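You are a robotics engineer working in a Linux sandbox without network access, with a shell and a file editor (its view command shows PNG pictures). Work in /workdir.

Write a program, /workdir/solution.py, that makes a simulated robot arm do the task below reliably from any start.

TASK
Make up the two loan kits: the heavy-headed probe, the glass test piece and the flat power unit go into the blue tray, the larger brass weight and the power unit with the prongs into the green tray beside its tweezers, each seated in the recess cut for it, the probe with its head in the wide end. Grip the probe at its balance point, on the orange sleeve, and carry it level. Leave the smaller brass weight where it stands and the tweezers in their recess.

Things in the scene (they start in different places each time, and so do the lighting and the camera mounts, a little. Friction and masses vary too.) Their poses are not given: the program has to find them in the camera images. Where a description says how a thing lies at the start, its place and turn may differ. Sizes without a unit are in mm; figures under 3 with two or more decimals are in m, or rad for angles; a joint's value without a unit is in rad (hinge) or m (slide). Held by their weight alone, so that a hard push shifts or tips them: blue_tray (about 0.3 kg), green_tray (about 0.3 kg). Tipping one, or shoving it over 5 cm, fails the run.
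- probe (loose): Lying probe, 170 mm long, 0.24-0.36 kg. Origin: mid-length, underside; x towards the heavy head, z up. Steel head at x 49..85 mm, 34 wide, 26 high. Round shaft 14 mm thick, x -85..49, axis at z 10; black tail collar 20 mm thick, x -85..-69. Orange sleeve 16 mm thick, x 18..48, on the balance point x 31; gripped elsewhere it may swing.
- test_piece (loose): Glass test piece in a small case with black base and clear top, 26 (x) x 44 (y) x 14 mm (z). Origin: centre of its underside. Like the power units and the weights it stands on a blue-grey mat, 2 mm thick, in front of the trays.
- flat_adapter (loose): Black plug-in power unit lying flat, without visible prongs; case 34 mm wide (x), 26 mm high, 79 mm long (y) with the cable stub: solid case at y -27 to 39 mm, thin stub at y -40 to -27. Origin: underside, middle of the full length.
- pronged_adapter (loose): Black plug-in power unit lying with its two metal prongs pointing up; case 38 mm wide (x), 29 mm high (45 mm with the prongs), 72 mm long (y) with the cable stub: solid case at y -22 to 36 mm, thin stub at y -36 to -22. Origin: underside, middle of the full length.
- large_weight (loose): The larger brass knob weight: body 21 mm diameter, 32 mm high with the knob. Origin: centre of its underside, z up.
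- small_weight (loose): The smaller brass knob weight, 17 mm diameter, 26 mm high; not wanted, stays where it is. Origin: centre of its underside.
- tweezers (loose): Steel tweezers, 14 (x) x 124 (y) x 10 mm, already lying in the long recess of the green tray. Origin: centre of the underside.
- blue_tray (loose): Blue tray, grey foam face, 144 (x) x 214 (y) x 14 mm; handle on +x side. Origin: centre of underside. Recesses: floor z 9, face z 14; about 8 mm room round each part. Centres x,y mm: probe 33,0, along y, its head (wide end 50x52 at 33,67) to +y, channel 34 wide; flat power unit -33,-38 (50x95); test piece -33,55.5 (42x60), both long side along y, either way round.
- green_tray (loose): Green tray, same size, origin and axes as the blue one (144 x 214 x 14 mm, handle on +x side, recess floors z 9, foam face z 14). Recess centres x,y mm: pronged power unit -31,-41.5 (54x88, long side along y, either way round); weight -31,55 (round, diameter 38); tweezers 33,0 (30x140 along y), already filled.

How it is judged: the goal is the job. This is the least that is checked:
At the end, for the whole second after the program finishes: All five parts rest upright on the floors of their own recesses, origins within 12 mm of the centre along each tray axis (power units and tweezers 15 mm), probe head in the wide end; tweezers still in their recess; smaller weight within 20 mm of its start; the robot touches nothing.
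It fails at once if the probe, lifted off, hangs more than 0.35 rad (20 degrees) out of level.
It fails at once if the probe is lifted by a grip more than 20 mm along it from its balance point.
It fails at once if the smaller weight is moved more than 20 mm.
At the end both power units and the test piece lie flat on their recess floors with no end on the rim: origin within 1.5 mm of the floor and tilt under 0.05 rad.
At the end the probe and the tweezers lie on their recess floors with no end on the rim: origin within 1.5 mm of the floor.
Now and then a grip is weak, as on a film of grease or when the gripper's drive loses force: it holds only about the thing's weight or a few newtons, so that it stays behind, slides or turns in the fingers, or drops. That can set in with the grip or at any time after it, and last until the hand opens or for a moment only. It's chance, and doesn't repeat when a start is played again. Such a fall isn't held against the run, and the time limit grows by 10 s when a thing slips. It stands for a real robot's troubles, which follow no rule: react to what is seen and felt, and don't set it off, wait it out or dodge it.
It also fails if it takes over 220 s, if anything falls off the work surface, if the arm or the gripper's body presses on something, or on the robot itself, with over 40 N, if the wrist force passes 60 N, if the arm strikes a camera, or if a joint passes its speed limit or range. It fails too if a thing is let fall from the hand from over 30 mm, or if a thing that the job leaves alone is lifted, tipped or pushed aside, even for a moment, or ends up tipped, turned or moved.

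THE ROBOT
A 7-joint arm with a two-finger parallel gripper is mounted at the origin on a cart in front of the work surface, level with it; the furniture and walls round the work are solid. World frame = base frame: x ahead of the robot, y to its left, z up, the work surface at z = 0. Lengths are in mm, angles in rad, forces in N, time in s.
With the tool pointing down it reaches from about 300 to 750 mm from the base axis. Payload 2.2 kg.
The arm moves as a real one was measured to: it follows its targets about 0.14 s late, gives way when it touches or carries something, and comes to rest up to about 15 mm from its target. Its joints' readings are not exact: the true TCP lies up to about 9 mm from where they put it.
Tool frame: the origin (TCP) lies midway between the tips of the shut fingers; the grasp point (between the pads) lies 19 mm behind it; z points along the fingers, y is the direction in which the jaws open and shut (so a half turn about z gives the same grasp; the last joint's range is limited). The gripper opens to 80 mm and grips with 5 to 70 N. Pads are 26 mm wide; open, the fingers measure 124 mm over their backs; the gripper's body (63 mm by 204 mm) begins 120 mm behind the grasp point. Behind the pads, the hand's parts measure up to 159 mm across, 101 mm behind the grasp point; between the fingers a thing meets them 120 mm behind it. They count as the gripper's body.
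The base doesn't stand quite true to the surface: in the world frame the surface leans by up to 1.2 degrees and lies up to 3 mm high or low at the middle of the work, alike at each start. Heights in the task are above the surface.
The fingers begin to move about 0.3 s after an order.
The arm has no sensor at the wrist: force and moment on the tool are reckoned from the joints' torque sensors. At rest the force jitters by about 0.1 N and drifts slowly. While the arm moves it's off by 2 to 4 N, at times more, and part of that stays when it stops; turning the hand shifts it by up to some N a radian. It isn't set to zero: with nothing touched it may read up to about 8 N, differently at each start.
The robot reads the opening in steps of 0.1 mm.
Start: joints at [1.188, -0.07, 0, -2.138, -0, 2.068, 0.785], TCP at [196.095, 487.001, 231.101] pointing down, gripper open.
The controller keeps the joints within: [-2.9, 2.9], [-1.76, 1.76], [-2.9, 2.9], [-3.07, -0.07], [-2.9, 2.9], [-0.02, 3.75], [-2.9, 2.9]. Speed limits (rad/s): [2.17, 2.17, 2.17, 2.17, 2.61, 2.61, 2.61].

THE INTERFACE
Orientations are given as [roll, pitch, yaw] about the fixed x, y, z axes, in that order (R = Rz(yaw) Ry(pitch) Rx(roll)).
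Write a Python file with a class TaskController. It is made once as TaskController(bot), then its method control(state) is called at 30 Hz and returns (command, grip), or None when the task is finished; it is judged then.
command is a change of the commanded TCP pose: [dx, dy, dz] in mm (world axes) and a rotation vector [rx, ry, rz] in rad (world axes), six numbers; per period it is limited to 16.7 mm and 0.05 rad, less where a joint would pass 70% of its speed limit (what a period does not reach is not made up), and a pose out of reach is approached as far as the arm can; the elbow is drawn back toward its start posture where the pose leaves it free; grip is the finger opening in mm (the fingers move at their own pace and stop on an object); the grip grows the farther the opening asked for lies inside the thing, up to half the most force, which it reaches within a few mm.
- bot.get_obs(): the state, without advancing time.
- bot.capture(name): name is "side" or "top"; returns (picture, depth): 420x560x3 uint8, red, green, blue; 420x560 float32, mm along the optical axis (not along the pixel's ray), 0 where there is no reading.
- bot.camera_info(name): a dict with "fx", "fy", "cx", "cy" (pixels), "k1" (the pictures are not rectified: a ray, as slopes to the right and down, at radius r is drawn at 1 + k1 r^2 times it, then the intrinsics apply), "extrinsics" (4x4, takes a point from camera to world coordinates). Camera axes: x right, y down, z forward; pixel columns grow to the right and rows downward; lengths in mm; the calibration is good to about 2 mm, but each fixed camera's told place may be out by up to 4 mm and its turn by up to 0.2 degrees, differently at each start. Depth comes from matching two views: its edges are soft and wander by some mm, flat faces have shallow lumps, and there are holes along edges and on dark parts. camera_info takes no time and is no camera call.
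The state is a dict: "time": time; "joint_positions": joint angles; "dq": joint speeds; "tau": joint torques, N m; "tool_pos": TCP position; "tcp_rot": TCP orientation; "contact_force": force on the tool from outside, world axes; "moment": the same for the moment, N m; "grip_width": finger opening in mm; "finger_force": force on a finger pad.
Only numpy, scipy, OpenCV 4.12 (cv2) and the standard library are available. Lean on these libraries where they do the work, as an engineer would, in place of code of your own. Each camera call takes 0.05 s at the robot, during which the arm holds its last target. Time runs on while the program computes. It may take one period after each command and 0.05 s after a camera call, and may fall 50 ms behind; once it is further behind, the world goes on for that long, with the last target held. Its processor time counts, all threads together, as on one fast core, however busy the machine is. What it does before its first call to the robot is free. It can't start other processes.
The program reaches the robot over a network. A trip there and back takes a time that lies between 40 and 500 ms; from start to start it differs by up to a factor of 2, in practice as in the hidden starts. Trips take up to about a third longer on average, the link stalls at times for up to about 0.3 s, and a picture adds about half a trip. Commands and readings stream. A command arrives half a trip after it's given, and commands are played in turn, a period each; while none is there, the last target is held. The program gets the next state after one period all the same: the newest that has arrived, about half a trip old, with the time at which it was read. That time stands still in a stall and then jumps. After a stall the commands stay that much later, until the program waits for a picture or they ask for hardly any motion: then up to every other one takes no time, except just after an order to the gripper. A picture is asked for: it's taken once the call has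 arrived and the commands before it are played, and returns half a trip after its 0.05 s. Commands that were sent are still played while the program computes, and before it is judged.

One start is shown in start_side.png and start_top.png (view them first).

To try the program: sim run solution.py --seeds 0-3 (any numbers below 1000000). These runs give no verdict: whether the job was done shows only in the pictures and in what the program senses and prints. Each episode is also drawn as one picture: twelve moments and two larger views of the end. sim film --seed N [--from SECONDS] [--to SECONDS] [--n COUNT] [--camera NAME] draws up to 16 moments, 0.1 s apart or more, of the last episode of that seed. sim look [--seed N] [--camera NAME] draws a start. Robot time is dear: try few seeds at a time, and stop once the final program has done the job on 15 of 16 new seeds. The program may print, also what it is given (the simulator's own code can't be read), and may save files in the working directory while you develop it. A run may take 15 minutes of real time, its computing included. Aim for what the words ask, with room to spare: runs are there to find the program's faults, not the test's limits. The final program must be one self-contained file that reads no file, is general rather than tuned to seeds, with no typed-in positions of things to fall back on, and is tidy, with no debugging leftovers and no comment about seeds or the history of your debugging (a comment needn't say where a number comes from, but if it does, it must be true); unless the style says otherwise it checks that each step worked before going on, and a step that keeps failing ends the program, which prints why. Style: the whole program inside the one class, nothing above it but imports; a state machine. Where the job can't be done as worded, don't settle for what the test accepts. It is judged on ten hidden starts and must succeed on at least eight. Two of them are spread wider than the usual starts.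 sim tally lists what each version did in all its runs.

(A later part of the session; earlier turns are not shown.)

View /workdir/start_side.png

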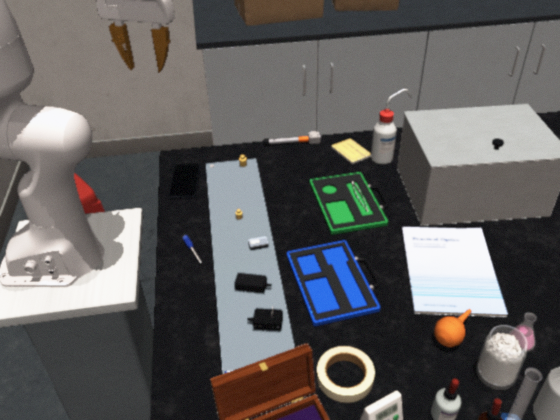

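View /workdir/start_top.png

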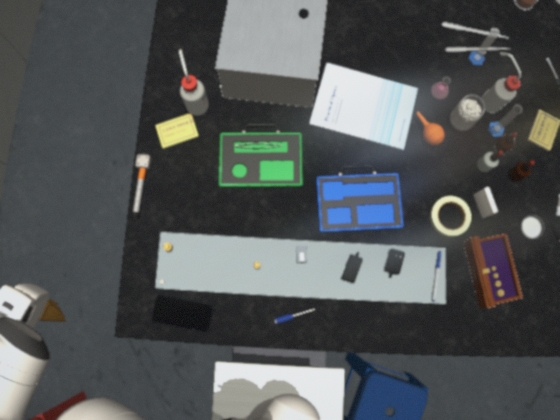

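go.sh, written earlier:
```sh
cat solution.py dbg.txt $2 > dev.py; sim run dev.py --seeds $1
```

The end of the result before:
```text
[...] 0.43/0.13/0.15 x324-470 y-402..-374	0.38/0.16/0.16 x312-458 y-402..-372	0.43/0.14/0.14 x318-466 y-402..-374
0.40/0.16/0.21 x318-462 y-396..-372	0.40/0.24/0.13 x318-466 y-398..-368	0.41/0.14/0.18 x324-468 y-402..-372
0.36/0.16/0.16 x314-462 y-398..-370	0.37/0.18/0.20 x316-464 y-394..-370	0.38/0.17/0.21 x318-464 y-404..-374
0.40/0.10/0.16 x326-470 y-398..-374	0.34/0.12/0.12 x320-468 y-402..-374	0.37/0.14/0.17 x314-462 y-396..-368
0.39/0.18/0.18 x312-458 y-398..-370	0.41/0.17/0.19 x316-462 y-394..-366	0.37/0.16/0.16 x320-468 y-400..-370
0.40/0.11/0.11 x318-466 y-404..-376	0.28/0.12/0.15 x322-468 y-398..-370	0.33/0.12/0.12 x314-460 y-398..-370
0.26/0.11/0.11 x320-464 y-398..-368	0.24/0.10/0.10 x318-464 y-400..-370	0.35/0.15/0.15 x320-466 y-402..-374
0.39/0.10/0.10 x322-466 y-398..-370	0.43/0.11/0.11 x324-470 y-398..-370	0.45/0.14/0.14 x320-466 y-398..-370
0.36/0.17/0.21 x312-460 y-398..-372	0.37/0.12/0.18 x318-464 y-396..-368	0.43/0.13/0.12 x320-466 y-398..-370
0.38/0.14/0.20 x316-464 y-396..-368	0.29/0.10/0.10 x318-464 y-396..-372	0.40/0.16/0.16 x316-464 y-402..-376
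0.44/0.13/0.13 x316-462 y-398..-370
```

```bash
cd /workdir; for s in 200 201 202 203 204 205 206 207; do sim look --seed $s --camera top; done > looks.txt; cat looks.txt | head -2; python3 - <<'E'
import re,cv2,numpy as np
T=[]
for s,p in zip(range(200,208),re.findall(r'/workdir\S+png',open('looks.txt').read())):
    im=cv2.resize(cv2.imread(p),(420,315)); cv2.putText(im,str(s),(5,25),0,.8,(0,255,255),2); T.append(im)
cv2.imwrite('a.png',np.vstack([np.hstack(T[:4]),np.hstack(T[4:])]))
E
```

View /workdir/a.png

```text
picture: /workdir/pics/look_1.png
picture: /workdir/pics/look_2.png
```

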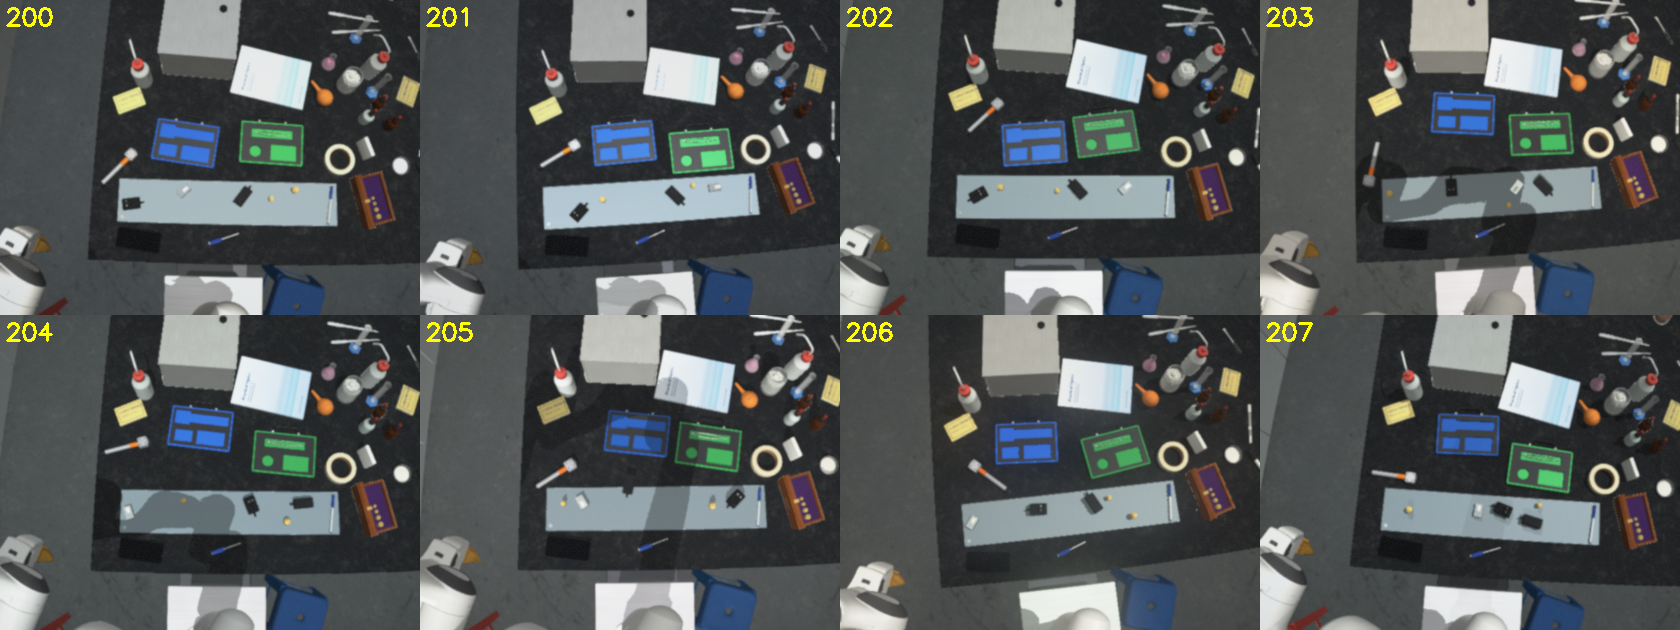

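```bash
cd /workdir; bash go.sh 203-205 | grep -v -e 'seat h' | cut -c1-165; bash go.sh 207 | grep -v -e 'seat h' | cut -c1-165
```

```text
seed 203: ran (219.46 s, 11.25 s of it while the program computed)
  peaks (forces smoothed over 0.04 s; joint_speed as a share of its limit): {'wrist_N': 10.37, 'joint_speed': 0.62}
  printed:
      22.8 s  touch [  5.8 -12.1  -0. ] m=0.29 [-3.8 -0.8  0.4] m=0.37 [-0.8  0.7  0.7] m=0.34 [ 0.6 -1.8  0.1] m=0.34 
      30.9 s  GRIP probe [493.67 363.17   2.91] spin -1.4 lean (-0.1, 0) clr 12 3.2s True err=[-1.5  0.8 -0.1 -0.2 -0.1  0.2] w=12.8 f=35 tips=5.0
      40.1 s    WEAK 11.4/35 11.4/35 11.4/35 11.4/35 11.4/35 11.4/35 11.4/35 11.4/35 11.4/3
      45.5 s    RES probe d=[-0.   0.6] dd=[-2.1  0.6] yaw=-0.007 room=6.3 m=0.48 {}
      45.5 s  probe: seated, 6.3 mm from the nearest wall
      53.1 s  GRIP large weight [411.15 301.11   1.57] spin 0.0 lean (0, 0) clr 12 3.7s True err=[-0.3 -0.3 -1.   0.1 -0.  -0.1] w=14.6 f=35 tips=6.4
      67.1 s    RES large weight d=[-3.4  8.6] dd=[-5.   7.8] yaw=-1.340 room=-0.6 m=0.45 {}
      67.1 s  large weight: not seated
      75.9 s  the grip on the large weight is weak: 1.5 N
      75.9 s  GRIP large weight [ 554.49 -154.53    1.57] spin 0.0 lean (0, 0) clr 12 3.2s True err=[-0.7 -0.3 -0.5 -0.6  0.  -0.2] w=19.7 f=1 tips=6.9
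      81.8 s    RES fallen weight d=[ 127.1 -158.1] dd=[ 1.8 -3.6] yaw=1.100 room=-inf m=0.48 {}
      81.8 s  fallen weight: not seated
      89.6 s  GRIP fallen weight [ 557.1  -158.07    2.67] spin -1.1 lean (0, 0) clr 12 2.9s True err=[-0.3 -0.2 -0.4 -0.5  0.  -0.4] w=14.5 f=35 tips=6.8
     119.4 s    RES fallen weight d=[7.8 4. ] dd=[ 4.9 -0.1] yaw=-0.001 room=-inf m=0.43 {}
     119.4 s  fallen weight: not seated
     127.3 s  the grip on the fallen weight is weak: 1.6 N
     127.3 s  GRIP fallen weight [437.84   4.     1.57] spin 0.0 lean (0, 0) clr 12 3.8s True err=[-0.8 -0.1 -1.   0.  -0.1  0.1] w=19.8 f=2 tips=4.3
     132.6 s    RES fallen weight d=[8.4 4.6] dd=[-0.2  0.6] yaw=-0.011 room=-inf m=0.43 {}
     132.6 s  fallen weight: not seated
     140.5 s  GRIP fallen weight [438.44   4.55   1.56] spin 0.0 lean (0, 0) clr 12 3.9s True err=[-0.6 -0.3 -0.9 -0.  -0.1  0.2] w=15.5 f=35 tips=4.2
     160.7 s    RES fallen weight d=[4.3 0.5] dd=[1.4 3. ] yaw=0.105 room=-inf m=0.43 {}
     160.7 s  fallen weight: not seated
     168.4 s  GRIP fallen weight [434.28   0.45   1.68] spin -0.1 lean (0, 0) clr 12 3.8s True err=[-0.8 -0.1 -1.   0.  -0.1  0.1] w=15.4 f=35 tips=4.4
     188.8 s    RES fallen weight d=[4.9 2. ] dd=[0.6 4.1] yaw=0.167 room=-inf m=0.44 {}
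     188.8 s  fallen weight: not seated
     196.5 s  GRIP fallen weight [434.87   1.96   1.74] spin -0.2 lean (0, 0) clr 12 3.8s True err=[-0.8 -0.2 -1.   0.  -0.1  0.1] w=15.4 f=35 tips=4.4
     217.0 s    RES fallen weight d=[4.9 1.9] dd=[0.5 3.4] yaw=0.167 room=-inf m=0.43 {}
     217.0 s  fallen weight: not seated
     217.7 s  stopped: the fallen weight is not seated after 5 tries
    tag 23429745 tries [1, 2, 5, 0, 0, 0, 0]
seed 204: ran (130.42 s, 6.77 s of it while the program computed)
  peaks (forces smoothed over 0.04 s; joint_speed as a share of its limit): {'wrist_N': 14.18, 'joint_speed': 0.51}
  printed:
      23.9 s  touch [ 0.7 -3.1  0.1] m=0.29 [-4.1 -1.   0. ] m=0.46 [-0.  -0.8  1.4] m=0.36 [-0.1 -1.  -0.3] m=0.33 
      30.2 s  GRIP probe [622.79 289.77  -1.29] spin 2.8 lean (-0.1, 0) clr 12 3.4s True err=[-0.4 -0.6  0.1  0.6  0.1 -0. ] w=12.9 f=35 tips=4.9
      45.9 s    RES probe d=[-1.4 -3.7] dd=[-2.3 -3.5] yaw=-0.024 room=3.8 m=0.47 {}
      45.9 s  probe: seated, 3.8 mm from the nearest wall
      55.1 s  GRIP large weight [ 365.52 -229.11    1.57] spin 0.0 lean (0, 0) clr 12 3.8s True err=[-0.6  0.2 -1.  -0.1 -0.1  0.1] w=17.1 f=35 tips=6.3
      67.0 s    RES large weight d=[-3.1 -0.2] dd=[-4.   0.3] yaw=-1.366 room=5.5 m=0.53 {}
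      67.0 s  large weight: seated, 5.5 mm from the nearest wall
      73.7 s  GRIP test piece [390.6  295.99   0.37] spin 1.1 lean (0, 0) clr 12 3.8s True err=[-0.7  0.1 -0.9  0.1 -0.  -0.2] w=23.5 f=35 tips=5.8
      85.8 s    RES test piece d=[ 1.1 -0.8] dd=[ 0.3 -0.1] yaw=-0.050 room=5.7 m=0.37 {}
      85.8 s  test piece: seated, 5.7 mm from the nearest wall
      94.2 s  GRIP flat power unit [ 428.2  -284.87    1.67] spin -0.2 lean (0, 0) clr 12 3.3s True err=[-2.  -1.9 -1.  -0.9  0.5  0.5] w=31.8 f=35 tips=8.0
     108.1 s    RES flat power unit d=[ 2.2 -0.2] dd=[0.2 0.5] yaw=0.034 room=4.5 m=0.40 {}
     108.1 s  flat power unit: seated, 4.5 mm from the nearest wall
     115.8 s  GRIP pronged power unit [ 420.79 -111.58    0.37] spin 1.1 lean (0, 0) clr 12 3.9s True err=[-1.2  0.2 -1.   0.  -0.1  0.1] w=36.0 f=35 tips=8.4
     128.4 s    RES pronged power unit d=[ 0.9 -1.8] dd=[-0.2 -0.8] yaw=0.013 room=6.2 m=0.47 {}
     128.4 s  pronged power unit: seated, 6.2 mm from the nearest wall
     128.9 s  all five parts are seated
    tag 23429703 tries [1, 1, 0, 1, 1, 1, 0]
seed 205: ran (127.62 s, 7.02 s of it while the program computed)
  peaks (forces smoothed over 0.04 s; joint_speed as a share of its limit): {'wrist_N': 12.0, 'joint_speed': 0.56}
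  printed:
      23.1 s  touch [ 5.7 -4.1  0.7] m=0.30 [-4.2 -0.4 -0.1] m=0.41 [-0.4 -2.2  1.2] m=0.38 [-0.2 -0.5 -0.4] m=0.33 
      29.5 s  GRIP probe [519.45 274.09  -1.  ] spin 2.4 lean (0, 0) clr 12 3.7s True err=[-0.6  0.3 -1.   0.2  0.  -0.1] w=11.6 f=35 tips=5.3
      44.6 s    RES probe d=[ 0.  -2.7] dd=[-1.3 -2.6] yaw=-0.004 room=5.2 m=0.46 {}
      44.6 s  probe: seated, 5.2 mm from the nearest wall
      53.8 s  GRIP large weight [ 395.3  -225.05    1.57] spin 0.0 lean (0, 0) clr 12 3.8s True err=[-1.7 -0.4 -1.  -0.5  0.2  0.3] w=14.7 f=35 tips=6.4
      65.4 s    RES large weight d=[-3.1 -0. ] dd=[-4.2  0.5] yaw=-1.124 room=5.5 m=0.50 {}
      65.4 s  large weight: seated, 5.5 mm from the nearest wall
      72.0 s  GRIP test piece [413.17 208.19   0.62] spin 0.8 lean (0, 0) clr 11 3.7s True err=[-0.6 -0.2 -0.9 -0.  -0.1 -0.1] w=21.5 f=35 tips=5.9
      83.3 s    RES test piece d=[-0.3 -0.7] dd=[-0.7 -0.9] yaw=-0.079 room=6.0 m=0.39 {}
      83.3 s  test piece: seated, 6.0 mm from the nearest wall
      92.6 s  GRIP flat power unit [472.01  48.08   2.95] spin -1.5 lean (0, 0) clr 12 4.0s True err=[ 0.  -0.9 -1.  -0.3 -0.1  0.3] w=31.4 f=35 tips=8.3
     100.2 s    WEAK 32.7/14 32.7/14 32.7/14 32.7/14 32.7/14 32.7/14 32.7/14 32.7/14 32.7/1
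     105.2 s    RES flat power unit d=[ 1.1 -0.8] dd=[-0.8 -0.7] yaw=-0.028 room=6.1 m=0.43 {}
     105.2 s  flat power unit: seated, 6.1 mm from the nearest wall
     113.9 s  GRIP pronged power unit [ 417.77 -303.21    2.34] spin -0.9 lean (0, 0) clr 12 3.8s True err=[-1.1  1.3 -1.  -0.5  0.2 -0.7] w=35.6 f=35 tips=7.9
     125.6 s    RES pronged power unit d=[2.2 0.4] dd=[0.3 0.1] yaw=0.000 room=5.8 m=0.41 {}
     125.6 s  pronged power unit: seated, 5.8 mm from the nearest wall
     126.1 s  all five parts are seated
    tag 23429682 tries [1, 1, 0, 1, 1, 1, 0]
seed 203 drawn, picture: /workdir/pics/film_93_203.png
seed 204 drawn, picture: /workdir/pics/film_93_204.png
seed 205 drawn, picture: /workdir/pics/film_93_205.png
3 run
seed 207: ran (144.54 s, 5.97 s of it while the program computed)
  peaks (forces smoothed over 0.04 s; joint_speed as a share of its limit): {'wrist_N': 13.76, 'joint_speed': 0.51}
  printed:
      22.2 s  touch [ 8.4 -1.5 -0.4] m=0.31 [-6.1 -2.8  0.5] m=0.43 [-0.5 -2.   1.2] m=0.24 [ 0.5 -0.8  0.1] m=0.28 
      28.6 s  GRIP probe [504.12 274.66   1.51] spin -3.0 lean (0, 0) clr 12 3.2s True err=[ 1.2  1.5 -0.7  0.7  0.4 -0.4] w=12.9 f=35 tips=5.5
      44.0 s    RES probe d=[ 1.7 -4.9] dd=[-0.3 -5.1] yaw=-0.014 room=2.8 m=0.47 {}
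      44.0 s  probe: seated, 2.8 mm from the nearest wall
      51.7 s  GRIP large weight [391.12 230.79   0.  ] spin 0.0 lean (0, 0) clr 12 3.8s True err=[-0.4  0.3 -0.9  0.2  0.  -0.2] w=17.1 f=35 tips=6.3
      64.2 s    RES large weight d=[-0.9 -1.5] dd=[-3.1 -2.1] yaw=-1.276 room=7.0 m=0.53 {}
      64.2 s  large weight: seated, 7.0 mm from the nearest wall
      73.2 s  GRIP flat power unit [ 381.77 -177.15    1.32] spin 0.3 lean (0, 0) clr 11 3.8s True err=[-0.2  0.1 -0.9  0.1 -0.2  0. ] w=31.8 f=35 tips=8.6
      87.4 s    RES flat power unit d=[-0.9 -0.7] dd=[-3.5 -0.7] yaw=0.030 room=6.3 m=0.36 {}
      87.4 s  flat power unit: seated, 6.3 mm from the nearest wall
      95.0 s  GRIP pronged power unit [414.61 -78.25   1.26] spin 0.2 lean (0, 0) clr 12 3.9s True err=[-1.3  0.2 -0.9  0.1 -0.2  0.1] w=36.0 f=35 tips=8.4
     107.4 s    RES pronged power unit d=[ 0.9 -1. ] dd=[-1.7 -0.7] yaw=0.005 room=6.9 m=0.39 {}
     107.4 s  pronged power unit: seated, 6.9 mm from the nearest wall
     117.0 s  the grip on the test piece is weak: 1.4 N
     117.0 s  GRIP test piece [407.75   3.66   3.05] spin -1.4 lean (0, 0) clr 12 4.0s True err=[-1.5  0.4 -1.   0.2 -0.1 -0. ] w=25.8 f=1 tips=5.5
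     122.7 s    RES test piece d=[-225.6 -106.6] dd=[0.3 0.8] yaw=1.483 room=-inf m=0.39 {}
     122.7 s  test piece: not seated
     130.3 s  GRIP test piece [408.11   4.65   3.09] spin -1.5 lean (0, 0) clr 12 3.8s True err=[-1.2  0.1 -0.9  0.2 -0.1 -0. ] w=21.4 f=35 tips=5.9
     142.3 s    RES test piece d=[ 0.9 -0.8] dd=[-0.8 -2.3] yaw=-0.049 room=6.0 m=0.36 {}
     142.3 s  test piece: seated, 6.0 mm from the nearest wall
     143.0 s  all five parts are seated
    tag 23802625 tries [1, 1, 0, 2, 1, 1, 0]
seed 207 drawn, picture: /workdir/pics/film_94_207.png
1 run
```

```bash
cd /workdir && cat solution.py
```

```bash
cd /workdir && python3 z.py 23429745:66:555:-155 23429745:81:555:-155 23429745:118:435:0 23429745:160:435:0; cat z.py rp3.py go.sh; ls
```

```text
from collections import deque

import cv2
import numpy as np
from scipy import ndimage, optimize
from scipy.spatial.transform import Rotation


class TaskController:
    """Packs the two loan kits.

    A state machine: each state_* method is a generator that yields one command per period and
    returns the name of the next state.

        survey -> calibrate -> choose -> approach -> grip -> lift -> carry -> seat -> release
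                                 ^                                                      |
                                 +------------------------ inspect <--------------------+

    A weak or lost grip leads to release (by way of slipped, if the part has gone), and inspect
    then finds the part for another try. A weight that has toppled is carried to the mat and goes
    through stand_up. A step that keeps failing leads to failed, which prints why.

    Things are located on a map of the work surface as the top camera sees it. A pose on the map
    is (x, y, yaw), with yaw along the thing's long axis. The map is tied to the arm's own
    readings by touching the surface while the side camera watches the finger tips.
    """

    RATE = 30
    LAG = 0.6                   # s from giving a command to reading its effect
    MAX_TRIES = 5               # per part
    AREA = (250, 870, -480, 520)    # x and y range of the map
    REACH = (260, 810)          # distances from the base within which parts are looked for
    CELL = 2.0                  # mm per map cell
    MAT, FLOOR, FACE = 2.0, 9.0, 14.0   # heights of the mat, recess floors and foam faces

    TRAVEL = 85.0               # height of the tips when the hand travels empty
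    CARRY_GAP = 15.0            # between a carried part and what it passes over
    WRIST_RANGE = 2.78          # what is used of the last joint's range
    SAG = 8.0                   # how far below its command the lightly loaded arm may run
    FIRM_GRIP = 25.0            # N on a pad
    TIP_THICKNESS = 2.5         # of one finger, at its very end
    FINGER_COLOUR = np.array([120.0, 75.0, 20.0])
    LEAST_ROOM = 1.5            # a part any closer to the wall of its recess may be on the rim
    POOR_MATCH = 0.15           # below this a thing counts as not found

    # Outlines are lists of boxes (x0, x1, y0, y1) and discs (x, y, radius).
    RECESSES = {
        "blue": [(16, 50, -93, 93), (8, 58, 41, 93), (-58, -8, -85.5, 9.5), (-54, -12, 25.5, 85.5)],
        "green": [(-58, -4, -85.5, 2.5), (-31, 55, 19), (18, 48, -70, 70)],
    }
    TRAY = [(-72, 72, -107, 107)]
    FOAM = [(-67, 67, -102, 102)]

    # outline, height: the part's extent, x along its long axis. width: between the pads.
    # give: how much less than that the opening may read, the pads being soft.
    # hold: where along the part it is gripped. tips: their usual and greatest height above its underside.
    # slot: centre of its recess in the tray.
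    # looks: what is matched, as (camera, cue, outline, height above the underside, weight).
    PARTS = {
        "probe": dict(
            outline=[(49, 85, -17, 17), (-85, 49, -10, 10)], height=26, width=16, give=7, hold=31, tips=(5, 7),
            tray="blue", slot=(33, 0),
            looks=[("top", "bright", [(49, 85, -17, 17), (-69, 49, -7.5, 7.5)], 13, 1.0),
                   ("top", "orange", [(18, 48, -8, 8)], 11, 1.0),
                   ("top", "dark", [(-85, -69, -10, 10)], 11, 0.2),
                   ("top", "tall", [(49, 85, -17, 17), (-85, 49, -8, 8)], 16, 0.5)]),
        "large weight": dict(
            outline=[(0, 0, 10.5)], height=32, width=21, give=8.5, hold=0, tips=(6, 16),
            tray="green", slot=(-31, 55),
            looks=[("top", "brass", [(0, 0, 10.5)], 18, 1.0)]),
        "fallen weight": dict(      # the large weight lying on its side, knob towards +x
            outline=[(-11.5, 11.5, -10.5, 10.5), (11.5, 20.5, -5, 5)], height=21, width=21, give=8.5,
            hold=0, tips=(4, 7),
            looks=[("top", "brass", [(-11.5, 11.5, -10.5, 10.5), (11.5, 20.5, -5, 5)], 12, 1.0)]),
        "test piece": dict(
            outline=[(-22, 22, -13, 13)], height=14, width=26, give=7, hold=0, tips=(5.5, 8),
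            tray="blue", slot=(-33, 55.5),
            looks=[("top", "white", [(-3, 18, -6, 6)], 13, 1.0),
                   ("top", "white", [(-22, 22, -13, 13)], 13, 0.4),
                   ("side", "white", [(-22, 22, -13, 13)], 12, 0.7),
                   ("top", "tall", [(-22, 22, -13, 13)], 10, 1.0)]),
        "flat power unit": dict(
            outline=[(-27, 39, -17, 17), (-40, -27, -4, 4)], height=26, width=34, give=6, hold=5, tips=(8, 16),
            tray="blue", slot=(-33, -38),
            looks=[("top", "dark", [(-27, 39, -17, 17), (-40, -27, -4, 4)], 13, 1.0),
                   ("top", "tall dark", [(-27, 39, -17, 17)], 20, 0.5)]),
        "pronged power unit": dict(
            outline=[(-22, 36, -19, 19), (-36, -22, -4, 4)], height=45, width=38, give=6, hold=6, tips=(8, 16),
            tray="green", slot=(-31, -41.5),
            looks=[("top", "dark", [(-22, 36, -19, 19), (-36, -22, -4, 4)], 14.5, 1.0),
                   ("top", "tall dark", [(-22, 36, -19, 19)], 22, 0.5)]),
        "small weight": dict(
            outline=[(0, 0, 8.5)], height=26,
            looks=[("top", "brass", [(0, 0, 8.5)], 15, 1.0)]),
    }
    POWER_UNITS = ("flat power unit", "pronged power unit")

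    def __init__(self, bot):
        self.bot = bot
        self.cameras = {name: bot.camera_info(name) for name in ("top", "side")}
        self.rays = {name: self.pixel_rays(info) for name, info in self.cameras.items()}
        x0, x1, y0, y1 = self.AREA
        self.grid = np.stack(np.meshgrid(np.arange(x0, x1, self.CELL), np.arange(y0, y1, self.CELL),
                                         indexing="ij"), axis=-1)
        radius = np.linalg.norm(self.grid, axis=-1)
        self.reachable = ndimage.binary_erosion((radius > self.REACH[0]) & (radius < self.REACH[1]), iterations=12)
        self.plane = np.zeros(3)            # the surface as the cameras see it: z = plane . (x, y, 1)
        self.side_warp = np.eye(2, 3)       # map -> where the side camera puts that point
        self.cues = {}
        self.trays = {}
        self.poses = {}
        self.touches = []                   # (map x, y, the arm's x, y, z of the surface there)
        self.tries = dict.fromkeys(self.PARTS, 0)
        self.name = None                    # the part being handled
        self.mishap = False                 # whether something went amiss with it
        self.units_felt = False             # whether a grip has told the power units apart
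        self.plan = None                    # how it is to be gripped
        self.in_hand = None                 # its pose in the hand
        self.tips = None                    # height of the tips above its underside
        self.obs = None
        self.fresh = True                   # whether the last state was newer than the one before
        self.opening = 80.0
        self.state = "survey"
        self.steps = self.state_survey()

    def control(self, state):
        if self.obs is None:
            self.obs = state
            self.adopt_reading()
            self.park_pos, self.yaw, self.lean = self.sent_pos, state["tcp_rot"][2], np.zeros(2)
        self.fresh = state["time"] > self.obs["time"]
        self.obs = state
        while True:
            try:
                return next(self.steps), self.opening
            except StopIteration as transition:
                if transition.value is None:
                    return None
                self.state = transition.value
                self.steps = getattr(self, "state_" + self.state)()

    def say(self, text):
        print(f"{self.obs['time']:6.1f} s  {text}")

    def note_mishap(self, text):
        self.say(text)
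        self.mishap = True

    def give_up(self, reason):
        self.reason = reason
        return "failed"

    # ------------------------------------------------------------------ geometry

    @staticmethod
    def to_map(pose, points):
        c, s = np.cos(pose[2]), np.sin(pose[2])
        return np.asarray(points, float) @ np.array([[c, s], [-s, c]]) + pose[:2]

    @staticmethod
    def to_local(pose, points):
        c, s = np.cos(pose[2]), np.sin(pose[2])
        return (np.asarray(points, float) - pose[:2]) @ np.array([[c, -s], [s, c]])

    @staticmethod
    def wrap(angle, period=2 * np.pi):
        return (angle + period / 2) % period - period / 2

    @staticmethod
    def distance(outline, points):
        """Distance from the points to an outline, negative inside it."""
        x, y = points[..., 0], points[..., 1]
        found = []
        for shape in outline:
            if len(shape) == 3:
                found.append(np.hypot(x - shape[0], y - shape[1]) - shape[2])
            else:
                dx = np.maximum(shape[0] - x, x - shape[1])
                dy = np.maximum(shape[2] - y, y - shape[3])
                found.append(np.hypot(dx.clip(0), dy.clip(0)) + np.maximum(dx, dy).clip(None, 0))
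        return np.min(found, axis=0)

    @staticmethod
    def span(outline):
        """Radius of the circle about the origin that holds the outline."""
        return max(np.hypot(*s[:2]) + s[2] if len(s) == 3 else
                   np.hypot(max(-s[0], s[1]), max(-s[2], s[3])) for s in outline)

    @staticmethod
    def square(radius, step):
        ticks = np.arange(-int(radius / step), int(radius / step) + 1) * step
        return np.stack(np.meshgrid(ticks, ticks, indexing="ij"), axis=-1)

    def gap(self, outline, pose, points=None):
        """Distance from map points (default: every cell) to an outline lying at the pose."""
        return self.distance(outline, self.to_local(pose, self.grid if points is None else points))

    def read_map(self, layer, points):
        cells = (np.asarray(points, float) - self.grid[0, 0]) / self.CELL
        return ndimage.map_coordinates(layer, cells.reshape(-1, 2).T, order=0,
                                       mode="nearest").reshape(cells.shape[:-1])

    def best_cell(self, score):
        return self.grid[np.unravel_index(np.argmax(score), score.shape)]

    def support(self, xy):
        """Height of what a thing at this place stands on."""
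        for colour, pose in self.trays.items():
            if self.gap(self.TRAY, pose, xy) < 0:
                return self.FLOOR if self.gap(self.RECESSES[colour], pose, xy) < 0 else self.FACE
        return self.MAT if self.read_map(self.mat_depth, xy) > 0 else 0.0

    # ------------------------------------------------------------------ cameras

    @staticmethod
    def pixel_rays(info):
        """World direction of each pixel's ray, per mm of depth."""
        matrix = np.array([[info["fx"], 0, info["cx"]], [0, info["fy"], info["cy"]], [0, 0, 1]])
        pixels = np.mgrid[:420, :560][::-1].reshape(2, -1).T.astype(np.float32)
        slopes = cv2.undistortPoints(pixels[:, None], matrix, np.array([info["k1"], 0, 0, 0]))
        rays = np.c_[slopes[:, 0], np.ones(len(pixels))] @ np.asarray(info["extrinsics"])[:3, :3].T
        return rays.reshape(420, 560, 3)

    def cloud(self, camera, depth):
        return self.rays[camera] * depth[..., None] + self.cameras[camera]["extrinsics"][:3, 3]

    def plane_z(self, xy):
        return xy @ self.plane[:2] + self.plane[2]

    def sample(self, camera, image, xy, height):
        """The image's values at map points that lie at the given height above the surface."""
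        info = self.cameras[camera]
        if camera == "side":
            xy = xy @ self.side_warp[:, :2].T + self.side_warp[:, 2]
        world = np.concatenate([xy, (self.plane_z(xy) + height)[..., None]], axis=-1)
        seen = (world - info["extrinsics"][:3, 3]) @ info["extrinsics"][:3, :3]
        x, y = seen[..., 0] / seen[..., 2], seen[..., 1] / seen[..., 2]
        bend = 1 + info["k1"] * (x * x + y * y)
        rows, columns = info["fy"] * y * bend + info["cy"], info["fx"] * x * bend + info["cx"]
        return ndimage.map_coordinates(image, [rows, columns], order=1, mode="nearest")

    def shoot(self, camera, count):
        """Mean picture and depth of several shots; depth is nan where there is no reading."""
        pictures, depths = zip(*(self.bot.capture(camera) for _ in range(count)))
        self.obs = self.bot.get_obs()
        readings = np.sum(np.array(depths) > 0, axis=0)
        depth = np.where(readings > 0, np.sum(depths, axis=0) / readings.clip(1), np.nan)
        return np.mean(pictures, axis=0).astype(np.float32), depth

    def fit_plane(self, camera, depth):
        points = self.cloud(camera, depth)[::3, ::3].reshape(-1, 3)
        points = points[np.abs(points[:, 2]) < 35]
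        points = points[self.read_map(self.reachable, points[:, :2])]
        design = np.c_[points[:, :2], np.ones(len(points))]
        keep = np.ones(len(points), bool)
        for band in (10, 7, 5, 4, 4, 4):
            plane = np.linalg.lstsq(design[keep], points[keep, 2], rcond=None)[0]
            keep = np.abs(design @ plane - points[:, 2]) < band
        return plane

    def heights(self, camera, depth):
        """Each pixel's height above the surface, with the holes filled from their neighbours."""
        nearest = ndimage.distance_transform_edt(np.isnan(depth), return_distances=False,
                                                 return_indices=True)
        points = self.cloud(camera, depth[tuple(nearest)])
        plane = self.fit_plane(camera, depth)
        height = points[..., 2] - points[..., :2] @ plane[:2] - plane[2]
        return cv2.medianBlur(height.astype(np.float32), 3), points[..., :2]

    def find_mat(self, picture, depth):
        """The mat is the largest flat patch paler than the bench beside it, whether lit or shaded.

        The map layer mat_depth gives the distance inside its edge.
        """
        pale = ndimage.median_filter(self.sample("top", picture.min(axis=2), self.grid, self.MAT), 3)
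        height = ndimage.uniform_filter(self.sample("top", self.heights("top", depth)[0], self.grid, 0), 3)
        bench = ndimage.grey_opening(pale, (110, 1))
        lit = np.percentile(pale[self.reachable & (np.abs(height) < 8)], 90)
        patches = (pale > np.maximum(1.6 * bench, 0.38 * lit)) & (np.abs(height) < 9)
        labels, _ = ndimage.label(ndimage.binary_opening(patches, np.ones((3, 3)), iterations=6))
        patch = labels == 1 + np.argmax(np.bincount(labels.ravel())[1:])
        centre, (a, b), angle = cv2.minAreaRect(self.grid[patch].astype(np.float32))
        self.mat_depth = -self.gap([(-a / 2, a / 2, -b / 2, b / 2)], np.r_[centre, np.radians(angle)])

    def make_cues(self, camera, picture, depth):
        """Images with values from 0 to 1 that say how much each pixel looks like a material."""
        picture = picture.astype(np.float32)
        height, xy = self.heights(camera, depth)
        on_mat = (self.read_map(self.mat_depth, xy) > 4) & (np.abs(height) < 10)
< truncated lines 290-777 >
... if stop() cut it short."""
        yaw = self.yaw if yaw is None else yaw
        lean = self.lean if lean is None else np.array(lean, float)
        start, start_yaw, start_lean = self.sent_pos, self.yaw, self.lean
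        trim = (self.sent_rot * self.attitude(start_yaw, start_lean).inv()).as_rotvec()
        handles = self.handles(start, np.array(goal, float), bend)
        way = self.bezier(handles, np.linspace(0, 1, 41))
        stride = np.linalg.norm(np.diff(way, axis=0), axis=1).max() * 40
        turning = max(abs(yaw - start_yaw), 2.5 * np.linalg.norm(lean - start_lean),
                      abs(self.wrist_angle(goal, yaw) - self.wrist_angle(start, start_yaw)))
        seconds = max(np.pi / 2 * max(stride / speed, turning / 1.35), 0.06 * np.sqrt(stride), 0.2)
        for share in (1 - np.cos(np.linspace(0, np.pi, int(seconds * self.RATE) + 2)[1:])) / 2:
            if stop is not None and stop():
                return False
            self.yaw = start_yaw + share * (yaw - start_yaw)
            self.lean = start_lean + share * (lean - start_lean)
            yield self.send(self.bezier(handles, share),
                            Rotation.from_rotvec((1 - share) * trim) * self.attitude(self.yaw, self.lean))
        return True

    def rise(self, height, **options):
        """Go straight up until the tips are this high above the surface."""
        z = self.to_arm(self.sent_pos[:2], height)[2]
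        return (yield from self.glide(np.r_[self.sent_pos[:2], max(z, self.sent_pos[2])], **options))

    def pose_error(self, goal):
        """From the reading to the goal: mm for the place, hundredths of a rad for the turn."""
        turn = self.attitude(self.yaw, self.lean) * Rotation.from_euler("xyz", self.obs["tcp_rot"]).inv()
        return np.r_[goal - self.obs["tool_pos"], 100 * turn.as_rotvec()]

    def descend(self, goal, gate, tolerance, speed, press=0.0, stop=None):
        """Go down to the goal, steering out the arm's friction and sag as read from its joints.

        The hand waits at the height `gate` above the goal until it is over it within the
        tolerance. With `press`, the command ends that far past the goal, to make sure of contact.
        Returns whether the hand arrived.
        """
        limits = np.array([tolerance, tolerance, 1.0, 2.0, 2.0, 0.7 * tolerance])
        pending = deque([np.zeros(6)], maxlen=int(self.LAG * self.RATE))
        began = self.obs["time"]
        level, opened, ended = self.sent_pos[2], False, None
        bottom = goal[2] - press
        while self.obs["time"] < began + 14:
            if stop is not None and stop():
                return False
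            if not self.fresh:
                yield np.zeros(6)
                continue
            now, error = self.obs["time"], self.pose_error(goal)
            off = np.abs(error) / limits
            off_course = np.delete(off, 2).max()
            opened |= now > began + self.LAG and off_course < (1 if now < began + 6 else 2)
            left = max(level - (bottom if opened else goal[2] + gate), 0)
            drop = min(left, min(speed, 8 + 2 * (level - bottom)) / self.RATE)
            level -= drop
            if ended is None and opened and level <= bottom + 1e-6:
                ended = now
            resting = ended is not None and now > ended + self.LAG
            if resting and (press or max(off[2], off_course / 1.5) < 1 or now > ended + 4):
                return press > 0 or off.max() < 3
            # Corrections still on their way are not asked for again; small ones are enlarged to break the friction.
            wish = np.where(off > 0.7, np.sign(error) * np.maximum(np.abs(error), 1.2 * limits), 0.5 * error)
            step = 0.2 * (wish - np.sum(pending, axis=0))
            step = np.where(step * error > 0, step, 0).clip(-1, 1) * (now > began + self.LAG)
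            step[2] *= resting
            if press and ended is not None:
                step[:] = 0
            pending.append(step)
            yield self.send(self.sent_pos + step[:3] - (0, 0, drop),
                            Rotation.from_rotvec(step[3:] / 100) * self.sent_rot)
        return False

    def touch_down(self, lowest):
        """Go down slowly until the tips press on something. Returns whether they did."""
        forces = []
        while self.sent_pos[2] > lowest:
            forces.append(self.obs["contact_force"][2])
            if len(forces) > 20 and min(forces[-2:]) > np.median(forces[10:]) + 4.5:
                return True
            yield self.send(self.sent_pos - (0, 0, 16 / self.RATE * self.fresh), self.sent_rot)
        return False

    def move_fingers(self, opening):
        """Order an opening and wait until the fingers have come to rest."""
        before, self.opening = self.obs["grip_width"], opening
        yield from self.wait(self.LAG + 0.3)
        for _ in range(15):
            width = self.obs["grip_width"]
            yield from self.wait(0.13)
            if abs(self.obs["grip_width"] - width) < 0.25 and abs(width - before) > 1:
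                return

    def set_down(self, xy, height):
        """Lower the held part until it presses lightly on what is under it. Returns whether it got there."""
        free = self.obs["contact_force"][2]
        return (yield from self.descend(
            self.to_arm(xy, height), 10, 1.3, 15, press=7.0,
            stop=lambda: self.lost() or self.obs["contact_force"][2] > free + 18))

    def let_go(self, opening):
        """Stop pressing, so that the hand doesn't drop when it opens, and open it."""
        self.opening = min(opening, 80)     # the fingers start only after the hand has eased off
        yield from self.glide(np.r_[self.sent_pos[:2], max(self.sent_pos[2], self.obs["tool_pos"][2] - 1)])
        yield from self.move_fingers(self.opening)

    def park(self):
        """Take the arm out of the cameras' way."""
        yield from self.rise(self.TRAVEL)
        if self.lean.any():
            yield from self.glide(self.sent_pos, lean=(0, 0))
        yield from self.glide(self.park_pos, np.clip(self.yaw, 0.0, 2.5))

    def lost(self):
        """Whether the fingers have closed in on nothing."""
        return self.obs["grip_width"] < self.opening + 3

    # ------------------------------------------------------------------ states

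    def state_survey(self):
        for _ in range(3):
            try:
                self.matches = self.read_scene()
                unsure = [name for name, match in self.matches.items() if match < self.POOR_MATCH]
            except cv2.error:
                unsure = ["view of the side camera"]
            if not unsure:
                return "calibrate"
            yield from self.wait(0.3)
        return self.give_up("could not make out the " + ", ".join(unsure))

    def state_calibrate(self):
        self.opening = 0.0
        camera = self.cameras["side"]["extrinsics"][:2, 3]
        for xy, height in self.touch_spots():
            yaw = np.arctan2(*(xy - camera)[::-1]) - np.pi / 2
            yield from self.glide(self.to_arm(xy, self.TRAVEL), yaw)
            yield from self.glide(self.to_arm(xy, height + (20 if self.touches else 28)))
            if (yield from self.touch_down(self.to_arm(xy, height - 35)[2])):
                seen, match = self.find_tips(xy, height)
                if match > self.POOR_MATCH:
                    self.touches.append(np.r_[seen, self.obs["tool_pos"] - np.array([0, 0, height])])
                    self.fit_touches()
            yield from self.rise(self.TRAVEL)
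        if len(self.touches) < 3:
            return self.give_up("could not tie the cameras to the arm by touch")
        return "choose"

    def state_choose(self):
        yield np.zeros(6)
        todo = [name for name in self.PARTS
                if name in self.poses and name != "small weight" and self.room_left(name) < self.LEAST_ROOM]
        if not todo:
            self.say("all five parts are seated")
            return None
        plans = {}
        for name in sorted(todo, key=lambda other: other != self.name):
            plans[name] = self.plan_grip(name)
            if plans[name]["clear"] >= 6:
                break
        self.name = max(plans, key=lambda name: plans[name]["clear"])
        self.plan = plans[self.name]
        if self.tries[self.name] == self.MAX_TRIES:
            return self.give_up(f"the {self.name} is not seated after {self.MAX_TRIES} tries")
        if self.plan["clear"] < 2:
            return self.give_up(f"no room for the fingers round the {self.name}")
        self.tries[self.name] += 1
        self.mishap = False
        return "approach"

    def state_approach(self):
        plan, part = self.plan, self.PARTS[self.name]
        self.opening = plan["opening"]
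        xy, yaw = plan["hand"][:2], plan["hand"][2]
        gate = plan["base"] + part["height"] + 5 - plan["tips"]
        yield from self.glide(self.to_arm(xy, self.TRAVEL), yaw, plan["lean"])
        free = self.obs["contact_force"][2]
        if (yield from self.descend(self.to_arm(xy, plan["tips"]), gate, 2.2, 35,
                                    stop=lambda: self.obs["contact_force"][2] > free + 10)):
            return "grip"
        self.note_mishap(f"could not get the fingers round the {self.name}")
        return "inspect"

    def state_grip(self):
        part, pose = self.PARTS[self.name], self.poses[self.name]
        yield from self.move_fingers(part["width"] - 13)
        self.held_width = self.obs["grip_width"]
        hand, height = self.hand_on_map()
        # The jaws centre and straighten the part; along the pads it stays where it was.
        self.in_hand = np.array([self.to_local(hand, pose[:2])[0], 0, pose[2] - self.plan["hand"][2]])
        self.tips = height - self.plan["base"]
        if not self.lost() and self.obs["finger_force"] < self.FIRM_GRIP:
            self.note_mishap(f"the grip on the {self.name} is weak: {self.obs['finger_force']:.1f} N")
            return "release"
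        if self.name in self.POWER_UNITS and not self.units_felt:
            # The two look much alike, so the first firm grip on one checks which it is.
            self.units_felt = True
            other = self.POWER_UNITS[1 - self.POWER_UNITS.index(self.name)]
            if 1.2 < self.PARTS[other]["width"] - self.held_width < 3.6:
                self.note_mishap(f"what looked like the {self.name} is as wide as the {other}")
                self.swap(self.name, other)
                self.name = other
                return "release"
        if not -part["give"] < self.held_width - part["width"] < 8:
            self.note_mishap(f"the grip on the {self.name} is {self.held_width:.1f} mm wide, not {part['width']}")
            return "release"
        return "lift"

    def state_lift(self):
        slot, yaw = self.slot_pose(self.name), self.plan["hand"][2] + self.plan["spin"]
        self.goal = np.r_[self.to_map(np.r_[slot[:2], yaw], -self.in_hand[:2]), yaw]
        self.floor = self.support(slot[:2])
        self.bend, height = self.plan_carry(self.plan["hand"], self.goal)
        needed = height + self.tips
        self.carry_height = needed + self.SAG
        for _ in range(4):      # the arm gives way under the load: raise it until it reads high enough
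            yield from self.rise(self.carry_height, speed=90, stop=self.lost)
            yield from self.wait(self.LAG + 0.1)
            if self.lost():
                return "slipped"
            if self.obs["finger_force"] < self.FIRM_GRIP:
                self.note_mishap(f"the grip on the {self.name} has gone weak; putting it back")
                yield from self.set_down(self.plan["hand"][:2], self.plan["base"] + self.tips)
                return "release"
            short = needed - self.hand_on_map()[1]
            if short < 2:
                return "carry"
            self.carry_height += short
        self.note_mishap(f"could not lift the {self.name}")
        return "slipped"

    def state_carry(self):
        held = yield from self.glide(self.to_arm(self.goal[:2], self.carry_height), self.goal[2],
                                     speed=240, bend=self.bend, stop=self.lost)
        return "seat" if held else "slipped"

    def state_seat(self):
        arrived = yield from self.set_down(self.goal[:2], self.floor + self.tips)
        if self.lost():
            return "slipped"
        proud = self.hand_on_map()[1] - self.tips - self.floor
        if not arrived or proud > 2.5:
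            self.note_mishap(f"the {self.name} stopped {proud:.1f} mm above its seat")
        return "stand_up" if arrived and self.name == "fallen weight" else "release"

    def state_stand_up(self):
        """Take the lying weight again with the hand leaning towards its knob, then lean the other way."""
        width, towards_knob = self.PARTS[self.name]["width"], np.sign(np.cos(self.in_hand[2]))
        xy = self.to_map(self.hand_on_map()[0], self.in_hand[:2] + (1.5 * towards_knob, 0))
        self.mishap = True
        yield from self.let_go(width + 18)
        yield from self.glide(self.to_arm(xy, self.floor + 30), lean=(0, 0.72 * towards_knob))
        yield from self.descend(self.to_arm(xy, self.floor + 11.5), 10, 1.5, 15)
        yield from self.move_fingers(width - 13)
        if not self.lost():
            yield from self.rise(self.floor + 42, speed=60)
            yield from self.glide(self.sent_pos, lean=(0, -0.75 * towards_knob))
            yield from self.set_down(xy, self.floor + 12)
        return "release"

    def state_slipped(self):
        self.note_mishap(f"the {self.name} slipped")
        yield from self.wait(self.LAG + 0.2)
        if self.obs["finger_force"] > 2:    # still caught by an end, so it must not be let fall
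            yield from self.touch_down(self.to_arm(self.sent_pos[:2], 0)[2])
        return "release"

    def state_release(self):
        hand = self.hand_on_map()[0]
        self.poses[self.name] = np.r_[self.to_map(hand, self.in_hand[:2]), hand[2] + self.in_hand[2]]
        yield from self.let_go(max(self.held_width, self.PARTS[self.name]["width"]) + 12)
        return "inspect"

    def state_inspect(self):
        yield from self.park()
        missing = self.read_changes()
        if missing:
            return self.give_up(f"the {missing} can't be found lying the right way up")
        room = self.room_left(self.name)
        self.say(f"{self.name}: " + (f"seated, {room:.1f} mm from the nearest wall" if room >= self.LEAST_ROOM
                                     else "not seated"))
        yield from self.wait(0.1)
        error = self.pose_error(self.sent_pos)
        if np.abs(error[:3]).max() > 18 or np.abs(error[3:]).max() > 5:
            self.adopt_reading()            # the controller has cut a command short
        return "choose"

    def state_failed(self):
        self.say("stopped: " + self.reason)
        yield np.zeros(6)
```

```text
from u import *
import sys
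T=[]
for a in sys.argv[1:]:
    tag,t,x,y=a.split(':'); x=float(x);y=float(y); e=pickle.load(open('data/r%s.pkl'%tag,'rb')); r=[]
    for c in('top','side'):
        s=min([s for s in e['shots'] if s[2]==c and s[1]!='calibrate'],key=lambda s:abs(s[0]-float(t)))
        r.append(ortho(e['info'][c],np.clip(255*(s[3]/255)**.65,0,255).astype(np.uint8),15,x-100,x+100,y-100,y+100,0.5))
        if c=='top':
            P=cloud(e['info'][c],np.nan_to_num(s[4])); z=P[...,2]-P[...,:2]@e['plane'][:2]-e['plane'][2]
            r.append(ortho(e['info'][c],cv2.applyColorMap(np.clip((z+5)*5,0,255).astype(np.uint8),cv2.COLORMAP_TURBO)[...,::-1].copy(),15,x-100,x+100,y-100,y+100,0.5))
    T.append(np.hstack(r))
if len(T)%2: T.append(T[0]*0)
cv2.imwrite('a.png',np.vstack([np.hstack(T[i:i+2]) for i in range(0,len(T),2)])[...,::-1])
from rp import *
from multiprocessing import Pool
cv2.setNumThreads(1)
def g(f):
    e=pickle.load(open(f,'rb'))
    if not e['ev']: return ''
    b=RB(e); t=T(b); t.matches=t.read_scene(); o=[]
    for k,ev in enumerate(e['ev']):
        n='large weight' if 'weight' in ev[1] else ev[1]
        b.k=k+1; t.name=n; t.mishap=False; t.poses[n]=ev[-2][ev[1]].copy(); r=t.read_changes()
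        if r: o.append('MISSING '+r); break
        p,q=t.poses[n],ev[-2][ev[1]]
        if n=='large weight': o.append('%s%.2f'%(ev[1][0],t.fit_part('fallen weight',p)[1]/t.upright_match(p)))
        elif np.linalg.norm(p[:2]-q[:2])>2: o.append(f'[{ev[0]:.0f} {n[:6]} {p[:2]-q[:2]}]')
    return f[6:14]+' '+' '.join(o)
print('\n'.join(x for x in Pool(4).map(g,sorted(glob.glob('data/r*.pkl'))[2:]) if x))
cat solution.py dbg.txt $2 > dev.py; sim run dev.py --seeds $1
a.png
b.png
cap.py
data
dbg.txt
dev.py
drop.txt
ends.py
ex.py
go.sh
js.py
lg.py
looks.txt
off.py
off2.py
off3.py
old
pics
rp.py
rp2.py
rp3.py
sh.py
solution.py
start_side.png
start_top.png
u.py
v.py
v1.py
w.py
z.py
```

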